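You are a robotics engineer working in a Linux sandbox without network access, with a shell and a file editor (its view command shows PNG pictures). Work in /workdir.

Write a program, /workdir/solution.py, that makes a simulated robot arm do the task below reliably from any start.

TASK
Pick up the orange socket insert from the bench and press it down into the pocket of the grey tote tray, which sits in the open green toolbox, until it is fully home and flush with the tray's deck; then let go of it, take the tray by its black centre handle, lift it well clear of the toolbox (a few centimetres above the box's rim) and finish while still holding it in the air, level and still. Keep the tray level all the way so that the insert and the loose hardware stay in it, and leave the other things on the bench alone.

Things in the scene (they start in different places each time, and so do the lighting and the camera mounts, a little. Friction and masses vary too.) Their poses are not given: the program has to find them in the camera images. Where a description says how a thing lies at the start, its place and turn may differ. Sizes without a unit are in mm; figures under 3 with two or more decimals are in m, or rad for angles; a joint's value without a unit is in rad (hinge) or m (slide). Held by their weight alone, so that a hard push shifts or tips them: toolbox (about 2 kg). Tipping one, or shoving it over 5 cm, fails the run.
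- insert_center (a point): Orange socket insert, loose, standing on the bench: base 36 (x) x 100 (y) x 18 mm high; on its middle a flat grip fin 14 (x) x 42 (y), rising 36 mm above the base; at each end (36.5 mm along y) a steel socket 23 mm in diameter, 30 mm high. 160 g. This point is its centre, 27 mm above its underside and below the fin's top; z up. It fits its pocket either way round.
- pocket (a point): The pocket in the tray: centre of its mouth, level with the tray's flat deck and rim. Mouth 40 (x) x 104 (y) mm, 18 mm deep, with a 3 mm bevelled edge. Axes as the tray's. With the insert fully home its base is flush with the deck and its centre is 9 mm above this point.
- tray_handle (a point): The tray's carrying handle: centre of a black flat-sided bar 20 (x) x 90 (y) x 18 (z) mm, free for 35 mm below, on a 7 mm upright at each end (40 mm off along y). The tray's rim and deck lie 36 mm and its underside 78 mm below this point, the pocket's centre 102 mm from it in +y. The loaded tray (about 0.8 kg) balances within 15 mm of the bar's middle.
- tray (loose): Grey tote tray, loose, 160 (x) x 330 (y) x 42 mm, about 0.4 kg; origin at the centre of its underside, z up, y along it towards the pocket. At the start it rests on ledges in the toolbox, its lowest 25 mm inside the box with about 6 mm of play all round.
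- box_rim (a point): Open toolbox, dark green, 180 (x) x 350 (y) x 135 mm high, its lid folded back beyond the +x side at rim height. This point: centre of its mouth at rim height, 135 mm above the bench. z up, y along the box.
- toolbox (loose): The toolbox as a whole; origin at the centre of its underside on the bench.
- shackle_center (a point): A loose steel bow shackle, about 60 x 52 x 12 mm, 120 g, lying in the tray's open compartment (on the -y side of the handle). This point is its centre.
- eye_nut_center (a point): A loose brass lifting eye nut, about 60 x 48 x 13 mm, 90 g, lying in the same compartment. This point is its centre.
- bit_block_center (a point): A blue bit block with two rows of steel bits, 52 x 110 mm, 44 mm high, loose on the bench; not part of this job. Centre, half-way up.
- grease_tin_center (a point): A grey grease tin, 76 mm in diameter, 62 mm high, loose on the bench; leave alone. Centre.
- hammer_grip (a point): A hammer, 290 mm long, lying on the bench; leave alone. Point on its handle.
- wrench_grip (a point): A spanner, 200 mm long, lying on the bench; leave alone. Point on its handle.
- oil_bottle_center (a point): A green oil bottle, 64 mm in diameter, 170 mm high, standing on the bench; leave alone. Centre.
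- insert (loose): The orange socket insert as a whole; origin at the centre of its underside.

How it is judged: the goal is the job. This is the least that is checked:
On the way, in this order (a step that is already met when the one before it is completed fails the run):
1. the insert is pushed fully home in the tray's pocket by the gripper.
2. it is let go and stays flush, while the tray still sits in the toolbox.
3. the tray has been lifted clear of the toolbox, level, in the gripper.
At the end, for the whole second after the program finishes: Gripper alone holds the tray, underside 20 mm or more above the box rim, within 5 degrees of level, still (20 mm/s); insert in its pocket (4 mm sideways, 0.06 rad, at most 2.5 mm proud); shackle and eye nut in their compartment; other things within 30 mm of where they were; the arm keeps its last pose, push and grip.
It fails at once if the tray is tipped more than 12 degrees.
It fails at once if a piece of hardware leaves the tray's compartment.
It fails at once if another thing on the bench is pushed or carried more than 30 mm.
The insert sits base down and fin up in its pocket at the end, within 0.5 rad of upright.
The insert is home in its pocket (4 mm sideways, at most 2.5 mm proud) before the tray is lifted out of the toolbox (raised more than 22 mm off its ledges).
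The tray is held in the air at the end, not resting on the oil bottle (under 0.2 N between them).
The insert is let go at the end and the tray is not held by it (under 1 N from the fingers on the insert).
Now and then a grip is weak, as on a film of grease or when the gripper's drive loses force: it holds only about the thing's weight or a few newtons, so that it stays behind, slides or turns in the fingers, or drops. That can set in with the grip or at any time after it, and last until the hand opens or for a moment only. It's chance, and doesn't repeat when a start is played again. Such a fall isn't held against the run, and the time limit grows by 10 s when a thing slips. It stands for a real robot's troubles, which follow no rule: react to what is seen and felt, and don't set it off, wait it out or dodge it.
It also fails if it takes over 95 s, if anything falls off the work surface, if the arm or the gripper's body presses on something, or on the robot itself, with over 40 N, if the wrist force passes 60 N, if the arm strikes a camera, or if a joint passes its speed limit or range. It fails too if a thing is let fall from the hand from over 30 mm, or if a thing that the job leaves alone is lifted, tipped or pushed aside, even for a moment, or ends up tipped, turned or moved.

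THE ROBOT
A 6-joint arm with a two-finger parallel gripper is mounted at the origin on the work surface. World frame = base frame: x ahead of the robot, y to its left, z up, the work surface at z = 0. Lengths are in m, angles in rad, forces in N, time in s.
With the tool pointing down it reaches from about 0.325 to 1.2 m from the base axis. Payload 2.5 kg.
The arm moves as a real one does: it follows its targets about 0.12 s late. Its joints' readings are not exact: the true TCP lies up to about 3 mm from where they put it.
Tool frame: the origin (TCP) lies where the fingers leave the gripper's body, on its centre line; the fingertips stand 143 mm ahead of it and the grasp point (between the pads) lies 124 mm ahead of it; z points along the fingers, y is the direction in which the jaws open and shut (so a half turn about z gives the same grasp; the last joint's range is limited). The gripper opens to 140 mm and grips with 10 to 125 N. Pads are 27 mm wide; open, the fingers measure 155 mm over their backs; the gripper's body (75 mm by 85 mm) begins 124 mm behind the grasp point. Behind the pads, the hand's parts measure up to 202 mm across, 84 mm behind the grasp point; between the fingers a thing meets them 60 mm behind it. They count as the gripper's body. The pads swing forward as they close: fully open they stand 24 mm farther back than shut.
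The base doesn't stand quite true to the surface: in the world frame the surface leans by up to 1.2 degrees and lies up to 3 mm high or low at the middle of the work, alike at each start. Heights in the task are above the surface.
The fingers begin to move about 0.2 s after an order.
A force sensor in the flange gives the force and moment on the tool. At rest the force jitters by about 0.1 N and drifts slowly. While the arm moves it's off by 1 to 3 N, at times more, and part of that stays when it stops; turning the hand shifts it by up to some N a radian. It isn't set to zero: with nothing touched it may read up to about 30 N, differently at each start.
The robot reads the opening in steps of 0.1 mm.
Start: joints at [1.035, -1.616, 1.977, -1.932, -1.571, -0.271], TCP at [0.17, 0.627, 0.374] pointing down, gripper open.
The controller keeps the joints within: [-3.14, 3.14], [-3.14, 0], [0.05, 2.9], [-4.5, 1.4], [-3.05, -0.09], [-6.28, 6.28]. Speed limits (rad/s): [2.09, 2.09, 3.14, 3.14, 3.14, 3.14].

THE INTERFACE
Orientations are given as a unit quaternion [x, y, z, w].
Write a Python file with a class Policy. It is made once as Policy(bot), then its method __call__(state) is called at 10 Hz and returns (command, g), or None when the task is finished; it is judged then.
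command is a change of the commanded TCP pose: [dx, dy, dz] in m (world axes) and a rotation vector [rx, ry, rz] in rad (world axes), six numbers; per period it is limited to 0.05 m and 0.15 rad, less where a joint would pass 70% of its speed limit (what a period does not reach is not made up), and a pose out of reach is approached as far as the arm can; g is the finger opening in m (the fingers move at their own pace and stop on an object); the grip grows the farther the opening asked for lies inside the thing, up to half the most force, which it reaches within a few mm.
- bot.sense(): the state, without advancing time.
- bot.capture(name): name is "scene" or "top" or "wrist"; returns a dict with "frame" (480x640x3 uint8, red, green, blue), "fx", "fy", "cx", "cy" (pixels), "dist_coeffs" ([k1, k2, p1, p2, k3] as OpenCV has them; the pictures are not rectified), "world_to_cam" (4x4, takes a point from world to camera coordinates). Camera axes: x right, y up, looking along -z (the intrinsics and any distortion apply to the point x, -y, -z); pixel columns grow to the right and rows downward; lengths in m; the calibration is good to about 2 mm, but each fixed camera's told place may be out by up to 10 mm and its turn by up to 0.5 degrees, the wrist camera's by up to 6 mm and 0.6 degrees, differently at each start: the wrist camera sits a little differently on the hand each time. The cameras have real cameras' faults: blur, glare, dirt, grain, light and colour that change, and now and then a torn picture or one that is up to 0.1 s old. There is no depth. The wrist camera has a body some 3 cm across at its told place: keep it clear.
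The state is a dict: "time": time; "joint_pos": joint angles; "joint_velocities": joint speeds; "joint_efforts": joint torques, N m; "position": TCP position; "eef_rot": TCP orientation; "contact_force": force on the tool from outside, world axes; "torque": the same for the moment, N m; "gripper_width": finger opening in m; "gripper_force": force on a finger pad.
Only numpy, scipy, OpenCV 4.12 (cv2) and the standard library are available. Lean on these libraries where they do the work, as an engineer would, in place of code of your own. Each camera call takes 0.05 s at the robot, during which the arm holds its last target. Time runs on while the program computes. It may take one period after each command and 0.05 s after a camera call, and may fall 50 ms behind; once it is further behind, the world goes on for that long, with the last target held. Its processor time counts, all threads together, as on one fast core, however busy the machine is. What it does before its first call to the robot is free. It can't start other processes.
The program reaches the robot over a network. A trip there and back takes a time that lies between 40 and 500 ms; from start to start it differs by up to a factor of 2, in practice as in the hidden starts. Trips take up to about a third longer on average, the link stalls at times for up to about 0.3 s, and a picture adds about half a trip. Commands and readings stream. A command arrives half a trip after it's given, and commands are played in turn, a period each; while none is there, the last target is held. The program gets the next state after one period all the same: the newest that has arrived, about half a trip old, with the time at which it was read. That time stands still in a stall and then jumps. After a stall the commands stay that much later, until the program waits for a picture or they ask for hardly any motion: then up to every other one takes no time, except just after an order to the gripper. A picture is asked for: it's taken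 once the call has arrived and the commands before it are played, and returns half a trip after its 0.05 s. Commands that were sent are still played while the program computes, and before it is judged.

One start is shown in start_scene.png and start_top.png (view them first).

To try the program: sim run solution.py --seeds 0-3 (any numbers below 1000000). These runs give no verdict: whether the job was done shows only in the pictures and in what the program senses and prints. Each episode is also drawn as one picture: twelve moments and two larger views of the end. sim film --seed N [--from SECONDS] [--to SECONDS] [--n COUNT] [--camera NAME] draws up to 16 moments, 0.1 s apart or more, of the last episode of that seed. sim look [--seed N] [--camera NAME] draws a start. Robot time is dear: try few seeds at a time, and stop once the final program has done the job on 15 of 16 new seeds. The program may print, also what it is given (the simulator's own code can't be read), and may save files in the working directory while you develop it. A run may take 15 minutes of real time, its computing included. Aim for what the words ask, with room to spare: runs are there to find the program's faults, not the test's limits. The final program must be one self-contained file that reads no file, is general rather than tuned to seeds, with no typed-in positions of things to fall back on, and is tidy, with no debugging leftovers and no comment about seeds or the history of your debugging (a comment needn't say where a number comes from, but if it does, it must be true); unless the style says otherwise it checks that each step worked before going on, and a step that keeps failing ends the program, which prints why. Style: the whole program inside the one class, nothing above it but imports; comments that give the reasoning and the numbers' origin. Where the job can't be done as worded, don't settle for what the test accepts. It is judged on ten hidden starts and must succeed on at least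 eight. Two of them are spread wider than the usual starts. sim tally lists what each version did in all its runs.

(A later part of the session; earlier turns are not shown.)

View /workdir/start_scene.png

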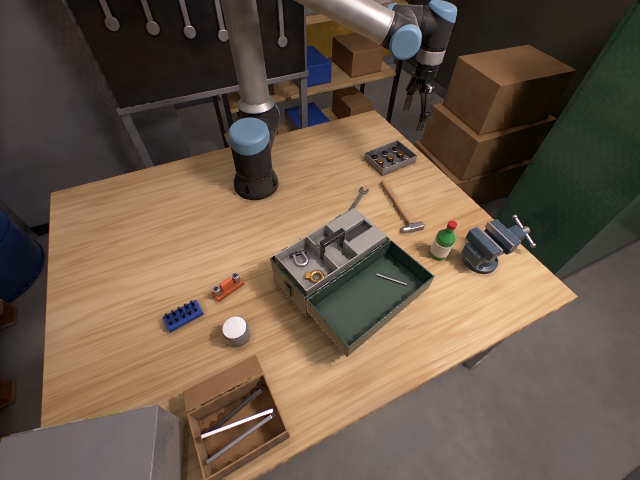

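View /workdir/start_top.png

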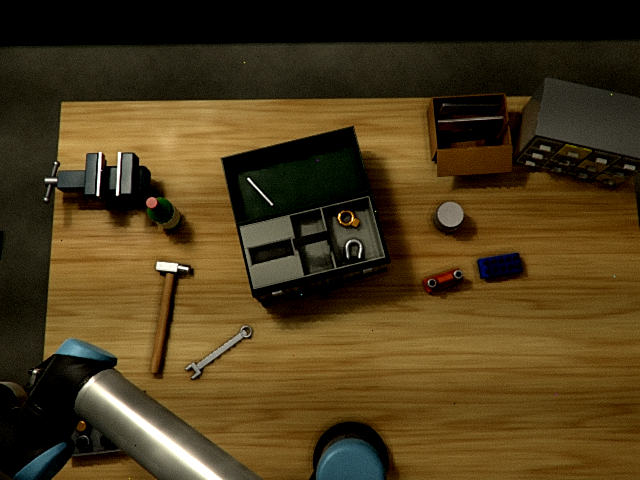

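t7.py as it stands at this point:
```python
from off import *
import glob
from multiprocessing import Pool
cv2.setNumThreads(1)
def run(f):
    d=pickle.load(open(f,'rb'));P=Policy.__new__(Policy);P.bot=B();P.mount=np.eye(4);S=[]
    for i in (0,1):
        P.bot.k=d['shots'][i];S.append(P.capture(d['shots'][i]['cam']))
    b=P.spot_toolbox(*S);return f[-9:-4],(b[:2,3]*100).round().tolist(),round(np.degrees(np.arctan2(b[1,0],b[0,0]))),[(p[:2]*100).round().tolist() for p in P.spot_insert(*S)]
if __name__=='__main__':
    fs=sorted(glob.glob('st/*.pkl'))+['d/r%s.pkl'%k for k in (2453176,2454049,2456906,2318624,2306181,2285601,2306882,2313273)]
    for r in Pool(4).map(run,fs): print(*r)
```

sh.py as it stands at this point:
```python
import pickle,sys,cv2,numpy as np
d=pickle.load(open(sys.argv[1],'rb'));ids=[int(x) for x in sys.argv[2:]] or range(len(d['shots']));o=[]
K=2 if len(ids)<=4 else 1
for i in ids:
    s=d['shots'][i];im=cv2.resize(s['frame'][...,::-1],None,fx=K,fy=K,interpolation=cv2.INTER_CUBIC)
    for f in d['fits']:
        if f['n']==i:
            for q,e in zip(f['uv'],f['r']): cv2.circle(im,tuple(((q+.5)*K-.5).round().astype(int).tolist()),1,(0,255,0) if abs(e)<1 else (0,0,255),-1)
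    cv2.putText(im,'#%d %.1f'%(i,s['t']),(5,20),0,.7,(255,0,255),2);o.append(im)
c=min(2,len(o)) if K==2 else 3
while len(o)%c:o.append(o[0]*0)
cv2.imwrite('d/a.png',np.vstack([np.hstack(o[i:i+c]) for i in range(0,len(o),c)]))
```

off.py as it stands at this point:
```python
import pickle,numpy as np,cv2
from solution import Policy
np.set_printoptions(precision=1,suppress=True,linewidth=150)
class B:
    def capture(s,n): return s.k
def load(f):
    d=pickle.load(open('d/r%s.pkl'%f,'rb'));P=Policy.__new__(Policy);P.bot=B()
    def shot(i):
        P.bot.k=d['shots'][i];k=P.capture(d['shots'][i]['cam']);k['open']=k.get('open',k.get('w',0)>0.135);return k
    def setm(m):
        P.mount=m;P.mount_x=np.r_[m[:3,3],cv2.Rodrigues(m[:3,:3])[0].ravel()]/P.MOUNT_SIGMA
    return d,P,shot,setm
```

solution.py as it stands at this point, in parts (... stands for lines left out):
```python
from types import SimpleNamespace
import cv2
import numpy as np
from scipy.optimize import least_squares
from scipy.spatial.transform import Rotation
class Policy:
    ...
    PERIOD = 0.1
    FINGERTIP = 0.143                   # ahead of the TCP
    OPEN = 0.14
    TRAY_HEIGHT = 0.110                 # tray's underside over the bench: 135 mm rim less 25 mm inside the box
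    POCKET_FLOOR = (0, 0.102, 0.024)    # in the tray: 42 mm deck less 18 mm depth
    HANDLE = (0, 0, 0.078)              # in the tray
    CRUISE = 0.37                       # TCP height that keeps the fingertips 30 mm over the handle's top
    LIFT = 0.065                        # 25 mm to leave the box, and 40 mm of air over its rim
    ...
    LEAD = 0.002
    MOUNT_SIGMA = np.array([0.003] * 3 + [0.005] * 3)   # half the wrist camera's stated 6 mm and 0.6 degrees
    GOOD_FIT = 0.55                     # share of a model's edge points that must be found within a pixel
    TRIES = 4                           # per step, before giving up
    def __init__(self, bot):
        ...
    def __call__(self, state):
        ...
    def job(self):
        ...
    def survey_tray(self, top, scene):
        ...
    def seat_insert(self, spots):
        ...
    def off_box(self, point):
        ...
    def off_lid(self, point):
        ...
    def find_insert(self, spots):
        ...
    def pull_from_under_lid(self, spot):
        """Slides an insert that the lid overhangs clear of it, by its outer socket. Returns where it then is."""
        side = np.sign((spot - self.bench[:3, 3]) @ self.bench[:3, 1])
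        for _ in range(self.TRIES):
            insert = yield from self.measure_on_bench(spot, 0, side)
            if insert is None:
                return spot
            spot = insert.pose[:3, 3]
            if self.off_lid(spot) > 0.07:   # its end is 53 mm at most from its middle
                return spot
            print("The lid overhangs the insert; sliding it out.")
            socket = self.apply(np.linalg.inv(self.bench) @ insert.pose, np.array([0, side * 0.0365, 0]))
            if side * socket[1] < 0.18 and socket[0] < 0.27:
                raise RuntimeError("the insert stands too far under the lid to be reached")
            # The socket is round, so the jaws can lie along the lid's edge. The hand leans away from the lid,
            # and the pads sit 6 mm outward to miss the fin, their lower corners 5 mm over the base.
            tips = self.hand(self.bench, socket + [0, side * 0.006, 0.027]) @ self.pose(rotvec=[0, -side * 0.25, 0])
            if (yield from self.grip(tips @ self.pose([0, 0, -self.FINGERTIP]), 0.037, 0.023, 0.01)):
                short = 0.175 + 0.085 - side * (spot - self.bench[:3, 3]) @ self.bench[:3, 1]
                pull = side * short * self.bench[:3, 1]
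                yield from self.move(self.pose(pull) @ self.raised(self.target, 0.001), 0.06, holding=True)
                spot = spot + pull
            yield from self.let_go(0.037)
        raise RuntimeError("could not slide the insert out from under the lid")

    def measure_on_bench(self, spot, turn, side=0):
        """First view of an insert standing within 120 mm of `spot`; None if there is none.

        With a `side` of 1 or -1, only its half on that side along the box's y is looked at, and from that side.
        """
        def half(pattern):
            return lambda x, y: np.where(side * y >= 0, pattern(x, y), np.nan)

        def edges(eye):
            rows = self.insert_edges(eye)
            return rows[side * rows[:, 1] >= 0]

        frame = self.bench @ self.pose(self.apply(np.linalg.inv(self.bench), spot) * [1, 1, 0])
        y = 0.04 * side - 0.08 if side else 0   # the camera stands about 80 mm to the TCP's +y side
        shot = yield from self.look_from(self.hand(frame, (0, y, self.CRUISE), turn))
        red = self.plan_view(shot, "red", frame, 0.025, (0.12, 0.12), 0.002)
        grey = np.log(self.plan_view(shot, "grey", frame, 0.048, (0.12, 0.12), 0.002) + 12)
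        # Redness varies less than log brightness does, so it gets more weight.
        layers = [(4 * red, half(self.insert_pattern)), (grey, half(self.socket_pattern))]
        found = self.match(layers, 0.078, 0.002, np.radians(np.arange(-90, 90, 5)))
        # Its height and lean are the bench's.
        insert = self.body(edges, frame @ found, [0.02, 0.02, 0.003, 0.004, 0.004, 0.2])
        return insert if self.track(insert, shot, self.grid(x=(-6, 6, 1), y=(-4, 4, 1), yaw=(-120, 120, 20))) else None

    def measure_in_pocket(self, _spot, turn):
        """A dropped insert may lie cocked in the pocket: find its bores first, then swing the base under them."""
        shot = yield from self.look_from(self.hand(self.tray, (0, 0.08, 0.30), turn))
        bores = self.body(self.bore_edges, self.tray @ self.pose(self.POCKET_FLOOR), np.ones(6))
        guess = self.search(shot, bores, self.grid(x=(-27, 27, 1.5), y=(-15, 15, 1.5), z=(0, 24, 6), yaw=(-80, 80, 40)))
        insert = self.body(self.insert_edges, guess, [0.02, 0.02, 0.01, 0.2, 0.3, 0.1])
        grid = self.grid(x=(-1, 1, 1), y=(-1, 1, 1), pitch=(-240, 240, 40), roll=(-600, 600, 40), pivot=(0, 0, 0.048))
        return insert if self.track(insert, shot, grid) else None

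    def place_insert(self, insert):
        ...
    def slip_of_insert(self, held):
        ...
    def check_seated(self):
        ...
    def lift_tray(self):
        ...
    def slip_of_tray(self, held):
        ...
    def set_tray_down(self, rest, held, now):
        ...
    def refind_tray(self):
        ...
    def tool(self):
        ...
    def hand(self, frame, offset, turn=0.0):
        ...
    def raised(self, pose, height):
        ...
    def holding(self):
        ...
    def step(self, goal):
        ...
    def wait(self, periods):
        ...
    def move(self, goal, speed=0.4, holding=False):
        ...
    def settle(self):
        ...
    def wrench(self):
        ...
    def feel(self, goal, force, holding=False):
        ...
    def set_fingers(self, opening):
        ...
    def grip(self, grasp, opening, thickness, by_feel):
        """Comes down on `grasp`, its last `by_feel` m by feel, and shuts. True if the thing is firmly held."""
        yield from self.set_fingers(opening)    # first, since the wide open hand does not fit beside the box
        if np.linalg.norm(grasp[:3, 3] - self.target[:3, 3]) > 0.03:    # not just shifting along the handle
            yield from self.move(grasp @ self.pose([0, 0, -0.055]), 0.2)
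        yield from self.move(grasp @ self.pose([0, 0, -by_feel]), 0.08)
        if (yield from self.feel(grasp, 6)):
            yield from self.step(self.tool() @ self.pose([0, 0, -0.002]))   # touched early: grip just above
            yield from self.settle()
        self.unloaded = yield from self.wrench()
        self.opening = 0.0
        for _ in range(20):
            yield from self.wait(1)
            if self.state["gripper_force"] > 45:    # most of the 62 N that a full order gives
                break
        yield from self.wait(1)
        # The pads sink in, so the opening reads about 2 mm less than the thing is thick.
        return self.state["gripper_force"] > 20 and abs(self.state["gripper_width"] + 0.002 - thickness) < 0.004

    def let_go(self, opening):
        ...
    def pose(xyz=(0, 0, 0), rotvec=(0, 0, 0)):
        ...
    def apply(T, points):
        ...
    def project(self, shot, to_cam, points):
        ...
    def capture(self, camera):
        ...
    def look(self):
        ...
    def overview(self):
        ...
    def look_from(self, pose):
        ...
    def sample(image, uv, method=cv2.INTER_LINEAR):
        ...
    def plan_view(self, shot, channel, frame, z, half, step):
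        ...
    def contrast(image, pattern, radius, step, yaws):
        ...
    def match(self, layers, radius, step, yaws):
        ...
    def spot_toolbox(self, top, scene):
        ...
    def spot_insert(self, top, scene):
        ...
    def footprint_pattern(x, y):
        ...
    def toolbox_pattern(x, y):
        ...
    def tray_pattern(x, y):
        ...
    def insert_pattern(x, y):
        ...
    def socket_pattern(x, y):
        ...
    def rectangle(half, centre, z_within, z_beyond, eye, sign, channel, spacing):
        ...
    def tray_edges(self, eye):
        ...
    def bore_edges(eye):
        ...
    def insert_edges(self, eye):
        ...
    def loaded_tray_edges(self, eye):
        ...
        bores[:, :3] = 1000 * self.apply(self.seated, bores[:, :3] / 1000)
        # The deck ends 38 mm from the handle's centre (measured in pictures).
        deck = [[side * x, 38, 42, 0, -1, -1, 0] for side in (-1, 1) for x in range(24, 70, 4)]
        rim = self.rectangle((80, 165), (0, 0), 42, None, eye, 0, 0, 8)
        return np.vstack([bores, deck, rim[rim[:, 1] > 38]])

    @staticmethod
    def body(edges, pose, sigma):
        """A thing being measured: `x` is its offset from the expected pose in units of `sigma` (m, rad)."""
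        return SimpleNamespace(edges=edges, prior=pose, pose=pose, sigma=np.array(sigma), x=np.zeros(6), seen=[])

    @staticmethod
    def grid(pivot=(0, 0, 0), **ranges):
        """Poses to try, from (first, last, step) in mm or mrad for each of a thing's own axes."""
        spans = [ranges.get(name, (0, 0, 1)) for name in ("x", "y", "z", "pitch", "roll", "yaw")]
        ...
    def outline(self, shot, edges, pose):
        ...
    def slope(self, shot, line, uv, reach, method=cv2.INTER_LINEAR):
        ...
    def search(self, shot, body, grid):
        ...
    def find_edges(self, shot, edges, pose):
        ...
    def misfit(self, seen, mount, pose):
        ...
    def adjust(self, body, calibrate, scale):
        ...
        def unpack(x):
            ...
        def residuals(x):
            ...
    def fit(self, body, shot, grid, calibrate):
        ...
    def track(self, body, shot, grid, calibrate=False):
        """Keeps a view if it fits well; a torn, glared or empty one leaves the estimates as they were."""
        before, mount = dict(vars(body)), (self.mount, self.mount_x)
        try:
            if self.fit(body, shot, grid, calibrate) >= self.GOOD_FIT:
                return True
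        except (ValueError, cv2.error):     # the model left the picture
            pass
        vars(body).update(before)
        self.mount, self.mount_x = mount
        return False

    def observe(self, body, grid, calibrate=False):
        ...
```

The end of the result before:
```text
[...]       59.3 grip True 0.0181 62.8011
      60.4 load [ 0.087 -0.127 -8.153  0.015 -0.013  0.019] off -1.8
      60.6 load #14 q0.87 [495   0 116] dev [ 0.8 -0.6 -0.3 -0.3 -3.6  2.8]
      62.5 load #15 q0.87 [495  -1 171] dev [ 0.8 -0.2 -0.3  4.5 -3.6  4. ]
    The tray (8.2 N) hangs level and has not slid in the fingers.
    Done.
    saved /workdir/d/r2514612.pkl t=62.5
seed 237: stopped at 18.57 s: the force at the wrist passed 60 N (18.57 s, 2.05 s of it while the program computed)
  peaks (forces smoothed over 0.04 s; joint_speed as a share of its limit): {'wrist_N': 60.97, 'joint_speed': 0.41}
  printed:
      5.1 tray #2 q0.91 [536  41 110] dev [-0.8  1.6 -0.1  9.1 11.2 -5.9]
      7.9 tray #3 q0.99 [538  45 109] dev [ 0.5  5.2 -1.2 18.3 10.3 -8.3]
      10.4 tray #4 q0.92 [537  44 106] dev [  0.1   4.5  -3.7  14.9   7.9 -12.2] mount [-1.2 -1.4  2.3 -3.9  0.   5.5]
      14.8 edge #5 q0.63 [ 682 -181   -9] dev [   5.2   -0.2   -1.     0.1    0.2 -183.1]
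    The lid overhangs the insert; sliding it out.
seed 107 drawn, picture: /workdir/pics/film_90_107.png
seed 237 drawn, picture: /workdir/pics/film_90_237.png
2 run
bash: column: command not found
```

```bash
cd /workdir; python3 t7.py | paste - -; sim film --seed 237 --from 14.5 --to 18.5 --n 12 --camera wrist
```

View /workdir/pics/film_90_237.png

```text
18496 [64.0, 6.0] 5 [[50.0, -17.0]]	18532 [58.0, 0.0] 5 [[43.0, -38.0]]
18533 [53.0, 17.0] 10 [[61.0, -36.0]]	18575 [56.0, 19.0] -10 [[66.0, 55.0], [46.0, -37.0], [92.0, -23.0]]
27308 [60.0, 13.0] -5 [[60.0, -19.0]]	27384 [50.0, 6.0] -10 [[53.0, -47.0]]
27499 [51.0, 4.0] -10 [[53.0, -28.0]]	27572 [46.0, 12.0] 0 [[30.0, -30.0]]
35941 [56.0, 7.0] -10 [[62.0, -34.0]]	36249 [61.0, 18.0] 5 [[66.0, -27.0]]
36263 [62.0, 9.0] -15 [[52.0, -27.0]]	36306 [57.0, 2.0] 5 [[63.0, -29.0], [68.0, 50.0]]
46545 [46.0, 13.0] 15 [[59.0, -27.0]]	47182 [55.0, 7.0] 10 [[45.0, -40.0]]
47345 [47.0, 14.0] 15 [[55.0, -21.0]]	47851 [50.0, 7.0] -10 [[56.0, -21.0]]
55534 [64.0, 13.0] 5 [[55.0, -27.0]]	55953 [56.0, 14.0] 5 [[39.0, -29.0]]
56555 [56.0, 3.0] 5 [[53.0, -39.0]]	57290 [48.0, 0.0] 15 [[65.0, -25.0], [68.0, 52.0]]
64461 [61.0, 10.0] -15 [[62.0, -32.0]]	64590 [62.0, 15.0] 15 [[52.0, -20.0], [61.0, 56.0]]
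65066 [58.0, 18.0] 5 [[59.0, -40.0], [61.0, 62.0]]	66523 [49.0, 22.0] -15 [[58.0, -42.0], [49.0, 54.0]]
72749 [65.0, 7.0] -15 [[45.0, -45.0], [64.0, 53.0]]	73154 [52.0, 11.0] 0 [[56.0, -17.0]]
73325 [64.0, 1.0] 10 [[62.0, -32.0]]	74768 [48.0, 14.0] -5 [[56.0, -22.0]]
80754 [68.0, 5.0] -10 [[66.0, -25.0]]	81542 [54.0, 17.0] -15 [[48.0, -50.0]]
81657 [57.0, 7.0] -10 [[58.0, -29.0]]	83300 [67.0, 16.0] -5 [[58.0, -30.0], [54.0, 51.0]]
89206 [49.0, 14.0] -10 [[42.0, -32.0]]	90130 [54.0, 3.0] 15 [[58.0, -35.0]]
90309 [51.0, 18.0] -10 [[57.0, -31.0]]	91884 [66.0, 13.0] -15 [[44.0, -35.0], [52.0, 54.0]]
98431 [53.0, 17.0] 10 [[48.0, -52.0]]	99170 [56.0, 22.0] 5 [[56.0, -29.0]]
99248 [53.0, 5.0] -15 [[65.0, -18.0], [65.0, 48.0], [55.0, 54.0]]	00813 [53.0, 5.0] -5 [[40.0, -35.0]]
06642 [59.0, -1.0] 0 [[53.0, -36.0]]	07463 [53.0, 8.0] 0 [[38.0, -26.0]]
07561 [53.0, 27.0] -15 [[54.0, -33.0]]	09305 [60.0, 16.0] 15 [[65.0, -23.0]]
15253 [56.0, 17.0] 5 [[54.0, -26.0]]	16579 [57.0, 18.0] 5 [[56.0, -15.0]]
16763 [56.0, 17.0] -15 [[39.0, -28.0]]	18200 [62.0, 2.0] 5 [[56.0, -41.0], [65.0, 50.0], [55.0, 56.0]]
53176 [47.0, 26.0] 0 [[46.0, -24.0], [48.0, 65.0]]	54049 [50.0, -2.0] 0 [[67.0, -23.0]]
56906 [55.0, 8.0] -10 [[33.0, -26.0]]	18624 [65.0, 2.0] 0 [[50.0, -39.0], [66.0, 46.0]]
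06181 [57.0, 2.0] 5 [[56.0, -26.0], [75.0, 54.0], [63.0, 58.0]]	85601 [58.0, 18.0] -15 [[61.0, -30.0]]
06882 [60.0, 15.0] -5 [[48.0, -29.0], [64.0, 50.0], [55.0, 56.0]]	13273 [59.0, 4.0] -10 [[50.0, -33.0]]
picture: /workdir/pics/part_3_237.png
```

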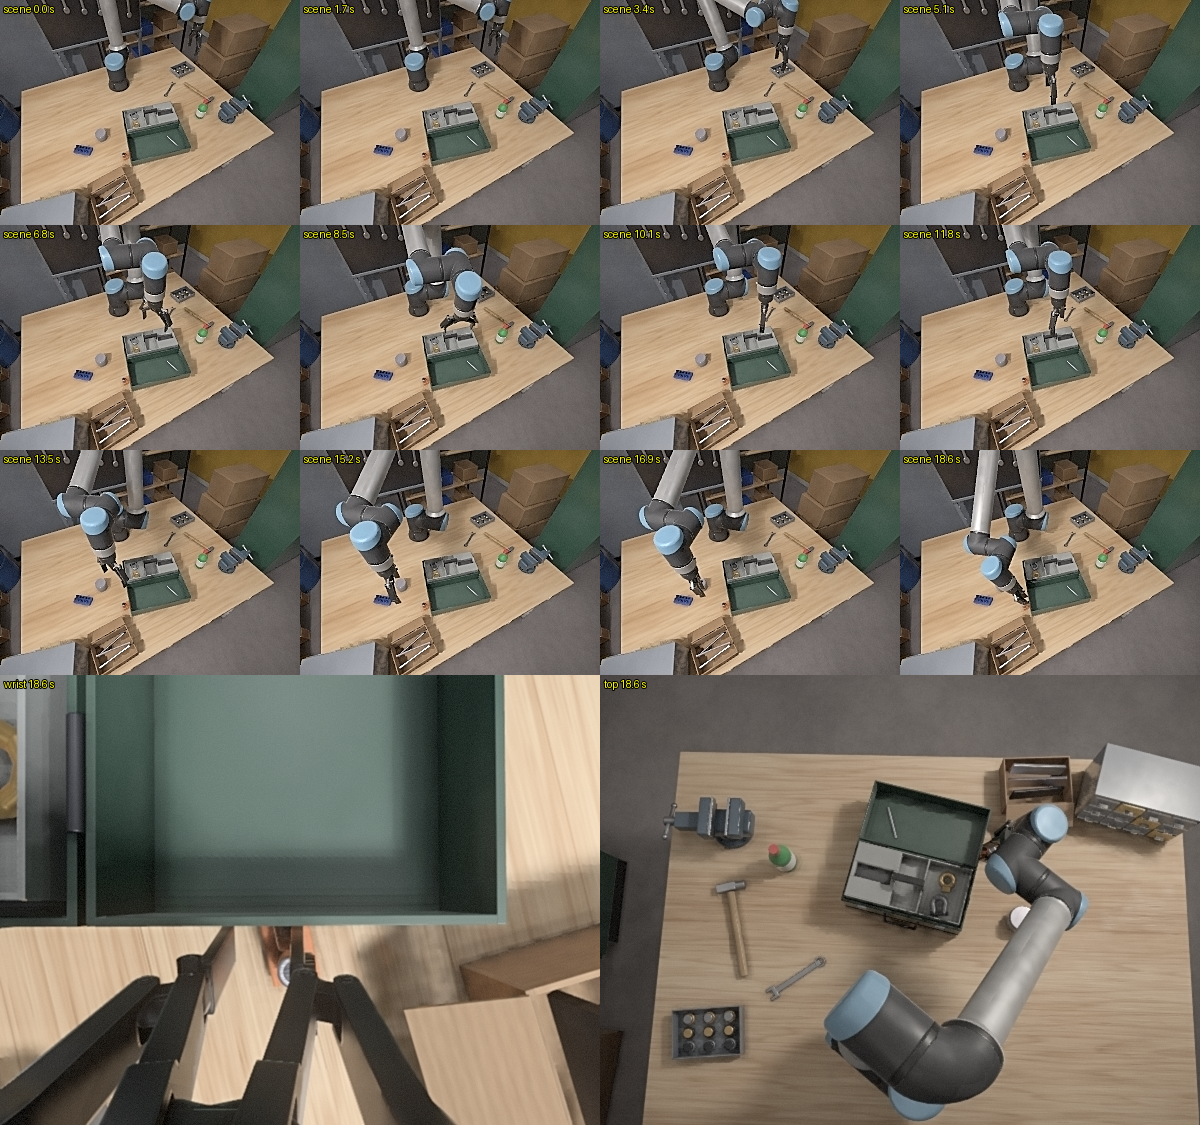

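```bash
cd /workdir; (cat solution.py wrap.py; cat <<'E'

_B4=Policy
class Policy(_B4):
    def grip(s,*a):
        raise RuntimeError('stop')
        yield
E
) > dev1.py; sim run dev1.py --seeds 237 | tee o.txt | tail -7; python3 sh.py $(grep -o 'd/r[0-9]*.pkl' o.txt) 5
```

View /workdir/d/a.png

```text
      10.3 tray #4 q0.89 [537  44 106] dev [  0.1   4.5  -3.7  14.9   8.1 -12.7] mount [-1.1 -1.1  2.4 -4.5  0.2  6.2] cpu0.18
      14.6 edge #5 q0.96 [ 663 -168   -7] dev [-2.4 -0.4  0.9  0.   0.1 51.1] cpu0.04
    The lid overhangs the insert; sliding it out.
    Giving up: stop
    saved /workdir/d/r2524377.pkl t=14.6
seed 237 drawn, picture: /workdir/pics/film_91_237.png
1 run
```

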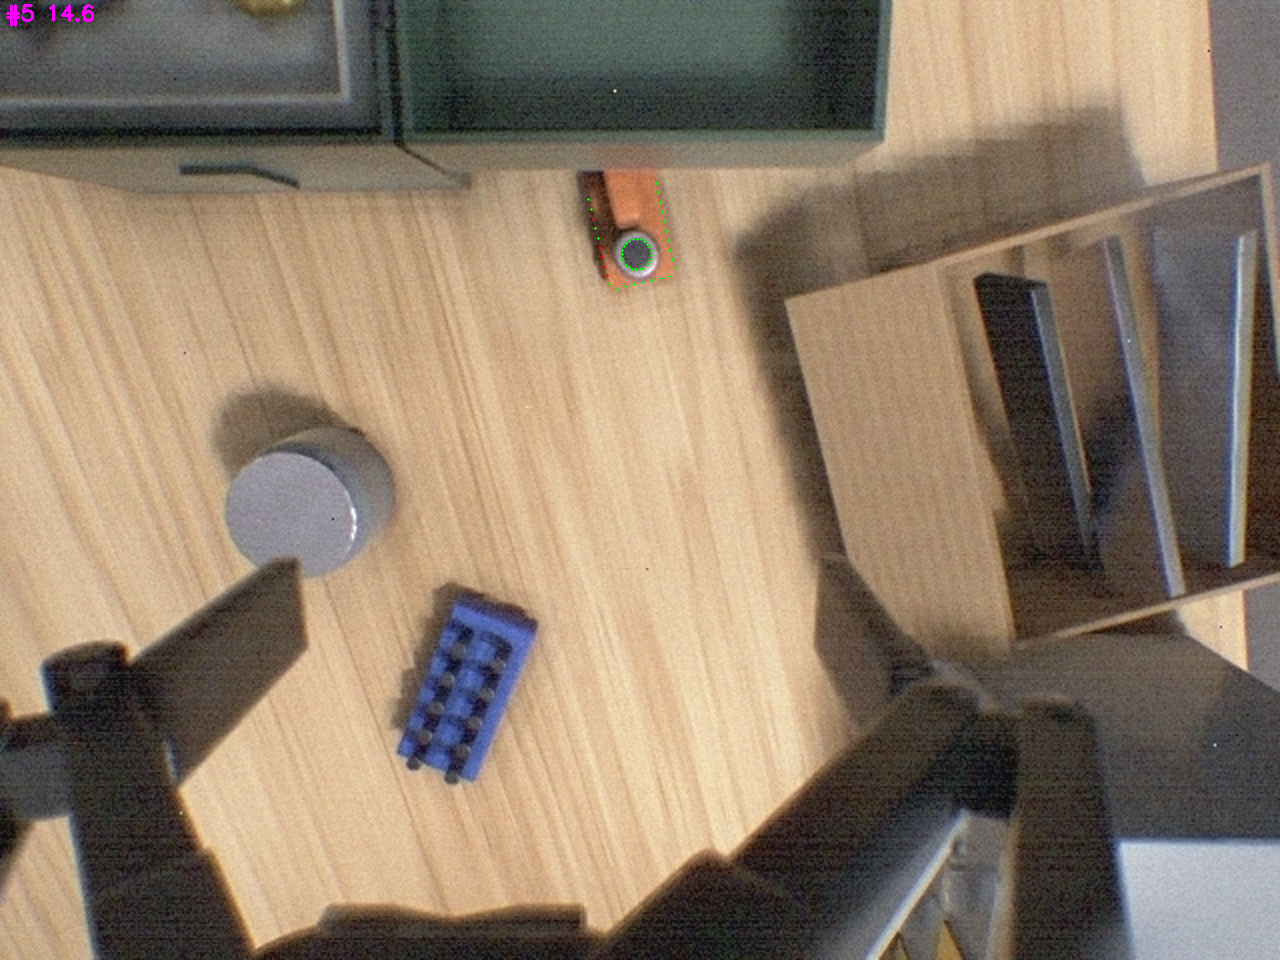

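```bash
cd /workdir; cat > t8.py <<'E'
from off import *
for f in ('2524377','2514612'):
  d,P,shot,setm=load(f)
  T=[F for F in d['fits'] if F['n']==4][0];setm(T['mount']);P.bench=T['pose']@P.pose([0,0,-.11]);true=[F for F in d['fits'] if F['n']==5][0]['pose']
  rng=np.random.default_rng(0);k0=d['shots'][5]['frame'].copy()
  for i in range(10):
    d['shots'][5]['frame']=np.clip(k0+rng.normal(0,4,k0.shape),0,255).astype(np.uint8)
    k=shot(5);k['open']=True
    def lf(p):
        return k
        yield
    P.look_from=lf;qs=[];fit=Policy.fit
    def ft(b,*a):
        q=fit(P,b,*a);qs.append((round(q,2),((np.linalg.inv(true)@b.prior)[:2,3]*1e3).round(),round(np.arcsin((np.linalg.inv(true)@b.prior)[1,0]),2),((b.pose-true)[:2,3]*1e3).round(1)));return q
    P.fit=ft
    try: next(P.measure_on_bench(true[:3,3]+rng.normal(0,.01,3),0,-1))
    except StopIteration: print(f,qs)
E
python3 t8.py
```

```text
2524377 [(np.float64(0.96), array([2., 0.]), np.float64(-0.05), array([-0.2, -0. ]))]
2524377 [(np.float64(0.96), array([ 2., -0.]), np.float64(-0.05), array([0.5, 0. ]))]
2524377 [(np.float64(0.96), array([1., 0.]), np.float64(-0.05), array([-0.,  0.]))]
2524377 [(np.float64(0.94), array([2., 1.]), np.float64(-0.05), array([ 1., -0.]))]
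2524377 [(np.float64(0.93), array([ 1., -0.]), np.float64(-0.05), array([-0.5, -0. ]))]
2524377 [(np.float64(0.95), array([2., 0.]), np.float64(-0.05), array([-0.4, -0. ]))]
2524377 [(np.float64(0.95), array([2., 1.]), np.float64(-0.05), array([-0.5, -0. ]))]
2524377 [(np.float64(0.63), array([21., -8.]), np.float64(-1.35), array([21.6, -9.1]))]
2524377 [(np.float64(0.98), array([1., 0.]), np.float64(-0.05), array([-0.9, -0.1]))]
2524377 [(np.float64(0.66), array([22., -8.]), np.float64(-1.35), array([ 20.6, -12.3]))]
2514612 [(np.float64(1.0), array([ 2., -1.]), np.float64(-0.05), array([-0., -0.]))]
2514612 [(np.float64(0.98), array([1., 1.]), np.float64(-0.05), array([-0.3,  0.1]))]
2514612 [(np.float64(0.99), array([4., 0.]), np.float64(-0.14), array([-0.,  0.]))]
2514612 [(np.float64(0.95), array([ 2., -1.]), np.float64(-0.05), array([-0.1,  0.1]))]
2514612 [(np.float64(0.97), array([1., 0.]), np.float64(-0.05), array([-0.2,  0.1]))]
2514612 [(np.float64(0.98), array([ 1., -0.]), np.float64(-0.05), array([-0.2,  0. ]))]
2514612 [(np.float64(0.96), array([ 1., -0.]), np.float64(-0.05), array([-0.1,  0.1]))]
2514612 [(np.float64(0.99), array([5., 0.]), np.float64(-0.14), array([-0.3,  0.1]))]
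2514612 [(np.float64(0.98), array([ 1., -1.]), np.float64(-0.05), array([ 0.4, -0.2]))]
2514612 [(np.float64(0.96), array([ 1., -1.]), np.float64(-0.05), array([ 0.8, -0.5]))]
```

```bash
cd /workdir; python3 - <<'E'
s=open('solution.py').read()
def rep(a,b):
    global s
    assert s.count(a)==1,(s.count(a),a)
    s=s.replace(a,b)
def cut(a,b,new):
    global s
    assert s.count(a)==1 and s.count(b)==1,(a,b,s.count(a),s.count(b))
    s=s[:s.index(a)]+new+s[s.index(b):]
cut("        found = self.match(layers, 0.078","    def measure_in_pocket(",'''        # Half a pattern can swing about its socket, so its headings are tried a few at a time, and since
        # the bore then fits at any heading, most of the base must fit as well.
        windows = [c + np.arange(-15, 15, 5) for c in (0, -30, 30, -60, 60)] if side else [np.arange(-90, 90, 5)]
        for yaws in windows:
            found = frame @ self.match(layers, 0.078, 0.002, np.radians(yaws))
            # Its height and lean are the bench's.
            insert = self.body(edges, found, [0.02, 0.02, 0.003, 0.004, 0.004, 0.2], 0.8 if side else self.GOOD_FIT)
            if self.track(insert, shot, self.grid(x=(-6, 6, 1), y=(-4, 4, 1), yaw=(-120, 120, 20))):
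                return insert
        return None

''')
rep('''    def body(edges, pose, sigma):
        """A thing being measured: `x` is its offset from the expected pose in units of `sigma` (m, rad)."""
        return SimpleNamespace(edges=edges, prior=pose, pose=pose, sigma=np.array(sigma), x=np.zeros(6), seen=[])''','''    def body(edges, pose, sigma, good_fit=GOOD_FIT):
        """A thing being measured: `x` is its offset from the expected pose in units of `sigma` (m, rad)."""
        return SimpleNamespace(edges=edges, prior=pose, pose=pose, sigma=np.array(sigma), x=np.zeros(6), seen=[],
                               good_fit=good_fit)''')
rep("calibrate) >= self.GOOD_FIT:","calibrate) >= body.good_fit:")
rep('''            print("The lid overhangs the insert; sliding it out.")
''','''            print("The lid overhangs the insert; sliding it out.")
            yield from self.move(self.raised(self.target, -0.04))   # a second, closer view before trusting it
            if not (yield from self.observe(insert, self.grid(x=(-3, 3, 1), y=(-3, 3, 1)))):
                continue
''')
rep('''            if (yield from self.grip(tips @ self.pose([0, 0, -self.FINGERTIP]), 0.037, 0.023, 0.01)):''','''            # The last 25 mm, from just over the socket's top, are by feel.
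            if (yield from self.grip(tips @ self.pose([0, 0, -self.FINGERTIP]), 0.037, 0.023, 0.025)):''')
rep('''        # The pads sink in, so the opening reads about 2 mm less than the thing is thick.
        return self.state["gripper_force"] > 20 and abs(self.state["gripper_width"] + 0.002 - thickness) < 0.004''','''        # The pads sink in: the opening reads 2 to 4 mm less than the thing is thick (measured).
        return self.state["gripper_force"] > 20 and abs(self.state["gripper_width"] + 0.003 - thickness) < 0.004''')
open('solution.py','w').write(s)
E
python3 t8.py | cut -c1-150 | head -10; cat solution.py wrap.py > dev.py; sim run dev.py --seeds 237,203,205,231,105,202 | sed 's/ cpu0.[012].//' | grep -v "tray #[234] "
```

```text
2524377 [(np.float64(0.96), array([2., 0.]), np.float64(-0.05), array([-0.2, -0. ]))]
2524377 [(np.float64(0.96), array([ 2., -0.]), np.float64(-0.05), array([0.5, 0. ]))]
2524377 [(np.float64(0.96), array([1., 0.]), np.float64(-0.05), array([-0.,  0.]))]
2524377 [(np.float64(0.94), array([2., 1.]), np.float64(-0.05), array([ 1., -0.]))]
2524377 [(np.float64(0.93), array([ 1., -0.]), np.float64(-0.05), array([-0.5, -0. ]))]
2524377 [(np.float64(0.95), array([2., 0.]), np.float64(-0.05), array([-0.4, -0. ]))]
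2524377 [(np.float64(0.95), array([2., 1.]), np.float64(-0.05), array([-0.5, -0. ]))]
2524377 [(np.float64(0.98), array([3., 0.]), np.float64(-0.05), array([ 0.7, -0. ]))]
2524377 [(np.float64(0.98), array([1., 0.]), np.float64(-0.05), array([-0.9, -0.1]))]
2524377 [(np.float64(0.94), array([ 1., -1.]), np.float64(-0.05), array([ 2.3, -0.1]))]
seed 237: ran (71.04 s, 2.34 s of it while the program computed)
  peaks (forces smoothed over 0.04 s; joint_speed as a share of its limit): {'wrist_N': 27.01, 'joint_speed': 0.41}
  printed:
      14.9 edge #5 q0.97 [ 663 -168   -7] dev [-2.5 -0.3  0.6  0.   0.1 50.8]
    The lid overhangs the insert; sliding it out.
      16.0 edge #6 q0.97 [ 663 -168   -6] dev [-2.5 -0.4  1.6 -0.4  0.3 47.7]
      24.8 feel False left 0.6 took 6.1
      25.8 grip True 0.0189 62.3914
      30.6 edge #7 q0.98 [ 645 -247   -8] dev [-1.4  0.3  0.6 -0.2  0.3 48.3]
      32.0 edge #8 q0.96 [ 645 -246   -8] dev [ 0.   0.6  0.4  0.2  0.5 40.1]
      33.8 edge #9 q0.96 [ 645 -246   -8] dev [-0.   0.5  0.5  0.8  0.4 39.7]
      38.3 feel False left 0.5 took 1.6
      39.2 grip True 0.0118 61.5377
      40.1 inse #10 q0.98 [ 644 -250    5] dev [ -0.2  -3.6  -1.  -54.9   0.2   0.3]
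      43.2 inse #11 q0.84 [561 140 219] dev [  0.4  -1.   -5.1 -11.2  -0.8   0.3]
      51.2 feel True left 39.3 took 7.0
      53.9 tray #12 q0.78 [537  44 106] dev [-0.  -0.   0.1  0.6  0.7  0.5]
      54.4 bore #13 q0.96 [563 142 131] dev [ 1.8 -0.1 -1.1  0.   0.1 -4.1]
    The insert is home: 1.9 mm off centre, -1.1 mm in height as seen.
      58.2 feel False left 0.5 took 1.3
      59.1 grip True 0.0181 62.9147
      60.2 load [-0.097 -0.461 -7.099  0.033 -0.019  0.001] off -5.1
      60.4 load #14 q0.93 [537  44 116] dev [ 0.2 -0.3 -0.2 -2.5 -4.9 -3.3]
      62.7 feel False left 0.3 took 2.2
      64.8 feel False left 0.5 took 1.3
      65.8 grip True 0.0181 62.981
      66.8 load [-0.238 -0.212 -7.476  0.001 -0.024 -0.002] off -0.9
      67.0 load #15 q0.89 [537  44 115] dev [ 0.3 -0.3 -0.3 -3.2 -4.6 -3.6]
      69.2 load #16 q0.91 [537  43 171] dev [ 0.2 -0.6  0.3 -7.3 -5.1 -4.7]
    The tray (7.5 N) hangs level and has not slid in the fingers.
    Done.
    saved /workdir/d/r2545312.pkl t=69.2
seed 203: ran (57.28 s, 2.83 s of it while the program computed)
  peaks (forces smoothed over 0.04 s; joint_speed as a share of its limit): {'wrist_N': 27.2, 'joint_speed': 0.45}
  printed:
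      14.8 edge #5 q0.27 [669 485   2] dev [ 1.5 -3.8  1.3 -0.1  0.  73.9]
      16.9 edge #6 q0.29 [681 492   0] dev [  -0.4    2.8   -0.    -0.     0.  -116.5]
      21.9 edge #7 q0.97 [ 467 -388  -11] dev [ 0.3  0.6  0.4  0.2 -0.8 -2.8]
      23.3 edge #8 q0.88 [ 468 -388  -11] dev [ 0.3  0.4  0.3  0.  -1.2 -3.7]
      28.1 feel False left 0.3 took 1.8
      29.1 grip True 0.012 61.3912
      30.1 inse #9 q0.97 [ 468 -389    5] dev [ 0.2 -0.8  1.6 -8.3  1.4 -0.3]
      34.1 inse #10 q0.97 [583 273 226] dev [  0.3  -2.5   1.7 -45.3   0.7  -0.4]
      43.4 feel True left 32.8 took 8.1
      46.3 tray #11 q0.72 [565 176 106] dev [ 0.1 -0.3 -0.   0.4 -0.3  0.4]
      46.8 bore #12 q0.96 [583 277 131] dev [ 1.4  0.8 -0.5 -0.   0.1 -3.2]
    The insert is home: 1.6 mm off centre, -0.5 mm in height as seen.
      50.8 feel False left 0.3 took 1.4
      51.8 grip True 0.0182 62.5772
      52.9 load [ 0.047 -0.02  -7.553 -0.029 -0.018  0.001] off 3.4
      53.1 load #13 q0.85 [565 176 116] dev [ 0.  -0.2 -0.2  5.2  3.1 -2.1]
      55.4 load #14 q0.94 [565 175 170] dev [ 0.3 -0.4 -0.2  1.9 -0.9 -1.8]
    The tray (7.6 N) hangs level and has not slid in the fingers.
    Done.
    saved /workdir/d/r2542153.pkl t=55.4
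seed 205: ran (84.82 s, 2.84 s of it while the program computed)
  peaks (forces smoothed over 0.04 s; joint_speed as a share of its limit): {'wrist_N': 28.0, 'joint_speed': 0.42}
  printed:
      14.9 edge #5 q0.80 [ 524 -287   -7] dev [-0.6  1.2  0.1  0.2  0.5 16.3]
      17.0 edge #6 q0.76 [ 524 -287   -7] dev [-0.8  1.1 -0.1 -0.6  2.5 16.5]
      21.8 feel False left 0.5 took 1.8
      22.8 grip True 0.0118 61.2424
      23.7 inse #7 q0.92 [ 525 -288   -4] dev [  0.3  -1.1 -11.2 -39.3  -0.9   0.9]
      25.1 feel False left 0.2 took 1.4
    The insert slipped as it was lifted; trying again.
      28.1 edge #8 q0.80 [ 525 -286   -7] dev [ 0.4  0.1  0.1  0.2  0.4 14.5]
      30.3 edge #9 q0.78 [ 524 -287   -7] dev [ 0.  -0.1 -0.  -0.6  3.1 14.1]
      35.0 feel False left 0.6 took 1.7
      36.0 grip True 0.0118 61.229
      37.0 inse #10 q0.88 [ 525 -287   -2] dev [  0.6  -0.9  -9.9 -40.4  -0.8   0.8]
      38.9 feel False left 0.5 took 1.8
    The insert slipped as it was lifted; trying again.
      41.8 edge #11 q0.81 [ 525 -286   -7] dev [ 0.4  0.2  0.3  0.3  0.  11.6]
      44.0 edge #12 q0.76 [ 525 -286   -7] dev [-0.   0.  -0.  -0.4  2.8 12.8]
      48.8 feel False left 0.4 took 1.8
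      49.9 grip True 0.0118 61.1162
      50.8 inse #13 q0.94 [ 526 -288    9] dev [  0.   -1.6   1.8 -41.6  -0.8   0.8]
      54.5 inse #14 q0.98 [528 139 221] dev [-0.6  1.1 -4.7 32.6  0.6  0. ]
      64.3 feel True left 33.8 took 8.6
      67.0 tray #15 q0.77 [508  39 108] dev [-0.1 -0.   0.1  0.7  0.1  0.1]
      67.5 bore #16 q0.88 [530 139 133] dev [ 1.9  0.7 -0.3 -0.   0.1 -1.5]
    The insert is home: 2.1 mm off centre, -0.3 mm in height as seen.
      71.7 feel False left 0.5 took 1.6
      72.7 grip True 0.0179 63.0396
      73.8 load [ 0.199  0.1   -7.655  0.056 -0.041  0.012] off -8.2
      74.0 load #17 q0.87 [508  39 116] dev [ 0.3 -0.2 -0.7  2.7 -6.1 -1.2]
      76.2 feel False left 0.6 took 2.2
      78.5 feel False left 0.3 took 1.5
      79.5 grip True 0.0179 63.0871
      80.5 load [-0.036 -0.019 -7.248  0.004 -0.03   0.009] off -1.3
      80.7 load #18 q0.86 [508  39 117] dev [ 0.2 -0.5 -0.5 -1.5 -5.2 -3.4]
      83.0 load #19 q0.85 [508  38 172] dev [ 0.2 -0.4 -0.3 -1.6 -6.3 -3.3]
    The tray (7.2 N) hangs level and has not slid in the fingers.
    Done.
    saved /workdir/d/r2550510.pkl t=83.0
seed 231: ran (59.26 s, 2.6 s of it while the program computed)
  peaks (forces smoothed over 0.04 s; joint_speed as a share of its limit): {'wrist_N': 23.48, 'joint_speed': 0.42}
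  printed:
      15.0 edge #5 q0.83 [ 572 -298   -8] dev [ 0.1  1.6  0.6  0.3 -0.1  7.9]
      17.0 edge #6 q0.80 [ 571 -298   -8] dev [-0.   1.5  0.1 -0.6  0.9  9.5]
      21.7 feel False left 0.6 took 1.6
      22.7 grip True 0.0118 61.2287
      23.6 inse #7 q0.95 [ 572 -299    9] dev [  0.4  -0.8   2.6 -35.5  -0.5   1. ]
      27.4 inse #8 q0.88 [670 266 229] dev [  0.9   0.1   3.1 -23.3  -1.1   0.2]
      36.3 feel True left 33.6 took 7.8
      39.0 tray #9 q0.78 [663 166 108] dev [0.2 0.2 0.1 0.2 0.7 0.1]
      39.5 bore #10 q0.81 [671 269 133] dev [ 1.2  0.7 -0.3  0.   0.1  1.2]
    The insert is home: 1.4 mm off centre, -0.3 mm in height as seen.
      43.3 feel False left 0.3 took 1.3
      44.3 grip True 0.0179 63.6054
      45.5 load [ 0.566  0.24  -5.391  0.015 -0.201 -0.007] off -4.9
      45.7 load #11 q0.90 [663 166 108] dev [ 0.3 -0.3 -9.3 -1.7 -2.8 -0.3]
      46.6 feel True left 2.3 took 0.9
    The grip on the handle did not hold; trying again.
      48.8 tray #12 q0.80 [664 167 108] dev [ 0.5  0.2 -0.   0.2  0.5  0.2]
      49.3 bore #13 q0.83 [671 269 133] dev [ 1.2  0.7 -0.3  0.   0.1  0.1]
    The insert is home: 1.4 mm off centre, -0.3 mm in height as seen.
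      53.1 feel False left 0.4 took 1.3
      54.1 grip True 0.0179 63.5778
      55.2 load [-0.108 -0.098 -9.014  0.017 -0.022  0.017] off -2.0
      55.4 load #14 q0.89 [664 166 117] dev [ 0.4 -0.5 -0.3 -3.3 -3.9 -0.3]
      57.5 load #15 q0.87 [663 165 172] dev [ 0.4 -0.5  0.  -3.3 -4.4 -0.2]
    The tray (9.0 N) hangs level and has not slid in the fingers.
    Done.
    saved /workdir/d/r2542337.pkl t=57.5
seed 105: ran (44.42 s, 1.52 s of it while the program computed)
  peaks (forces smoothed over 0.04 s; joint_speed as a share of its limit): {'wrist_N': 26.97, 'joint_speed': 0.46}
  printed:
      13.1 edge #5 q0.90 [ 451 -249   -8] dev [ -0.9   1.3  -0.1   0.    1.  -29. ]
      14.8 edge #6 q0.88 [ 451 -249   -8] dev [ -1.    1.2  -0.1  -0.7   2.2 -28.3]
      19.0 feel False left 0.4 took 1.4
      19.9 grip True 0.0119 60.9829
      20.8 inse #7 q1.00 [ 451 -250    8] dev [  0.3  -0.7   0.4 -16.2   0.2   0. ]
      24.6 inse #8 q0.97 [457 353 229] dev [ 0.9  1.9  1.9 21.6 -1.   0.6]
      32.3 feel True left 33.3 took 6.7
      34.9 tray #9 q1.00 [457 251 110] dev [ 0.5 -0.1  0.3  0.3  1.4  0.6]
      35.3 bore #10 q1.00 [457 354 134] dev [ 0.7  1.3 -0.9 -0.1  0.   6.5]
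    The insert is home: 1.5 mm off centre, -0.9 mm in height as seen.
      38.8 feel False left 0.2 took 1.1
      39.6 grip True 0.0181 63.4295
      40.7 load [-0.054  0.263 -9.068 -0.007 -0.021 -0.006] off 0.8
      40.9 load #11 q0.97 [457 250 118] dev [ 0.9 -0.5 -0.3 -0.  -5.4  5.7]
      42.8 load #12 q0.99 [458 250 174] dev [ 0.8 -0.4 -0.1  1.7 -5.6  5.7]
    The tray (9.1 N) hangs level and has not slid in the fingers.
    Done.
    saved /workdir/d/r2551887.pkl t=42.8
seed 202: ran (47.81 s, 2.21 s of it while the program computed)
  peaks (forces smoothed over 0.04 s; joint_speed as a share of its limit): {'wrist_N': 19.68, 'joint_speed': 0.4}
  printed:
      14.8 edge #5 q0.98 [ 503 -170   -6] dev [ 1.4  0.3  1.8  0.2 -0.7 43.9]
      16.1 edge #6 q0.98 [ 503 -170   -6] dev [ 1.2  0.4  1.9 -0.1 -1.1 43.5]
      20.7 feel False left 0.2 took 1.6
      21.8 grip True 0.0118 61.5814
      22.8 inse #7 q1.00 [ 503 -169    9] dev [-0.   0.7 -0.2 11.1  0.2  0. ]
      25.8 inse #8 q0.92 [626 166 225] dev [ 0.3  2.   0.6 28.4  0.1 -0.4]
      34.5 feel True left 34.3 took 7.5
      37.3 tray #9 q0.80 [633  65 106] dev [-0.2  0.   0.3  0.1  1.  -0.9]
      37.8 bore #10 q0.92 [627 166 132] dev [ 1.4 -0.  -0.3  0.1  0.1 -2.6]
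    The insert is home: 1.4 mm off centre, -0.3 mm in height as seen.
      41.7 feel False left 0.2 took 1.3
      42.7 grip True 0.0181 62.9799
      43.9 load [-0.156  0.519 -9.344  0.002 -0.037  0.004] off 0.1
      44.1 load #11 q0.85 [632  65 114] dev [-0.2  0.3 -1.2  8.7  1.  -2.5]
      46.1 load #12 q0.81 [632  65 169] dev [-0.3  0.7 -1.1 14.2  1.4 -2.8]
    The tray (9.3 N) hangs level and has not slid in the fingers.
    Done.
    saved /workdir/d/r2552508.pkl t=46.1
seed 105 drawn, picture: /workdir/pics/film_97_105.png
seed 202 drawn, picture: /workdir/pics/film_97_202.png
seed 203 drawn, picture: /workdir/pics/film_97_203.png
seed 205 drawn, picture: /workdir/pics/film_97_205.png
seed 231 drawn, picture: /workdir/pics/film_97_231.png
seed 237 drawn, picture: /workdir/pics/film_97_237.png
6 run
```

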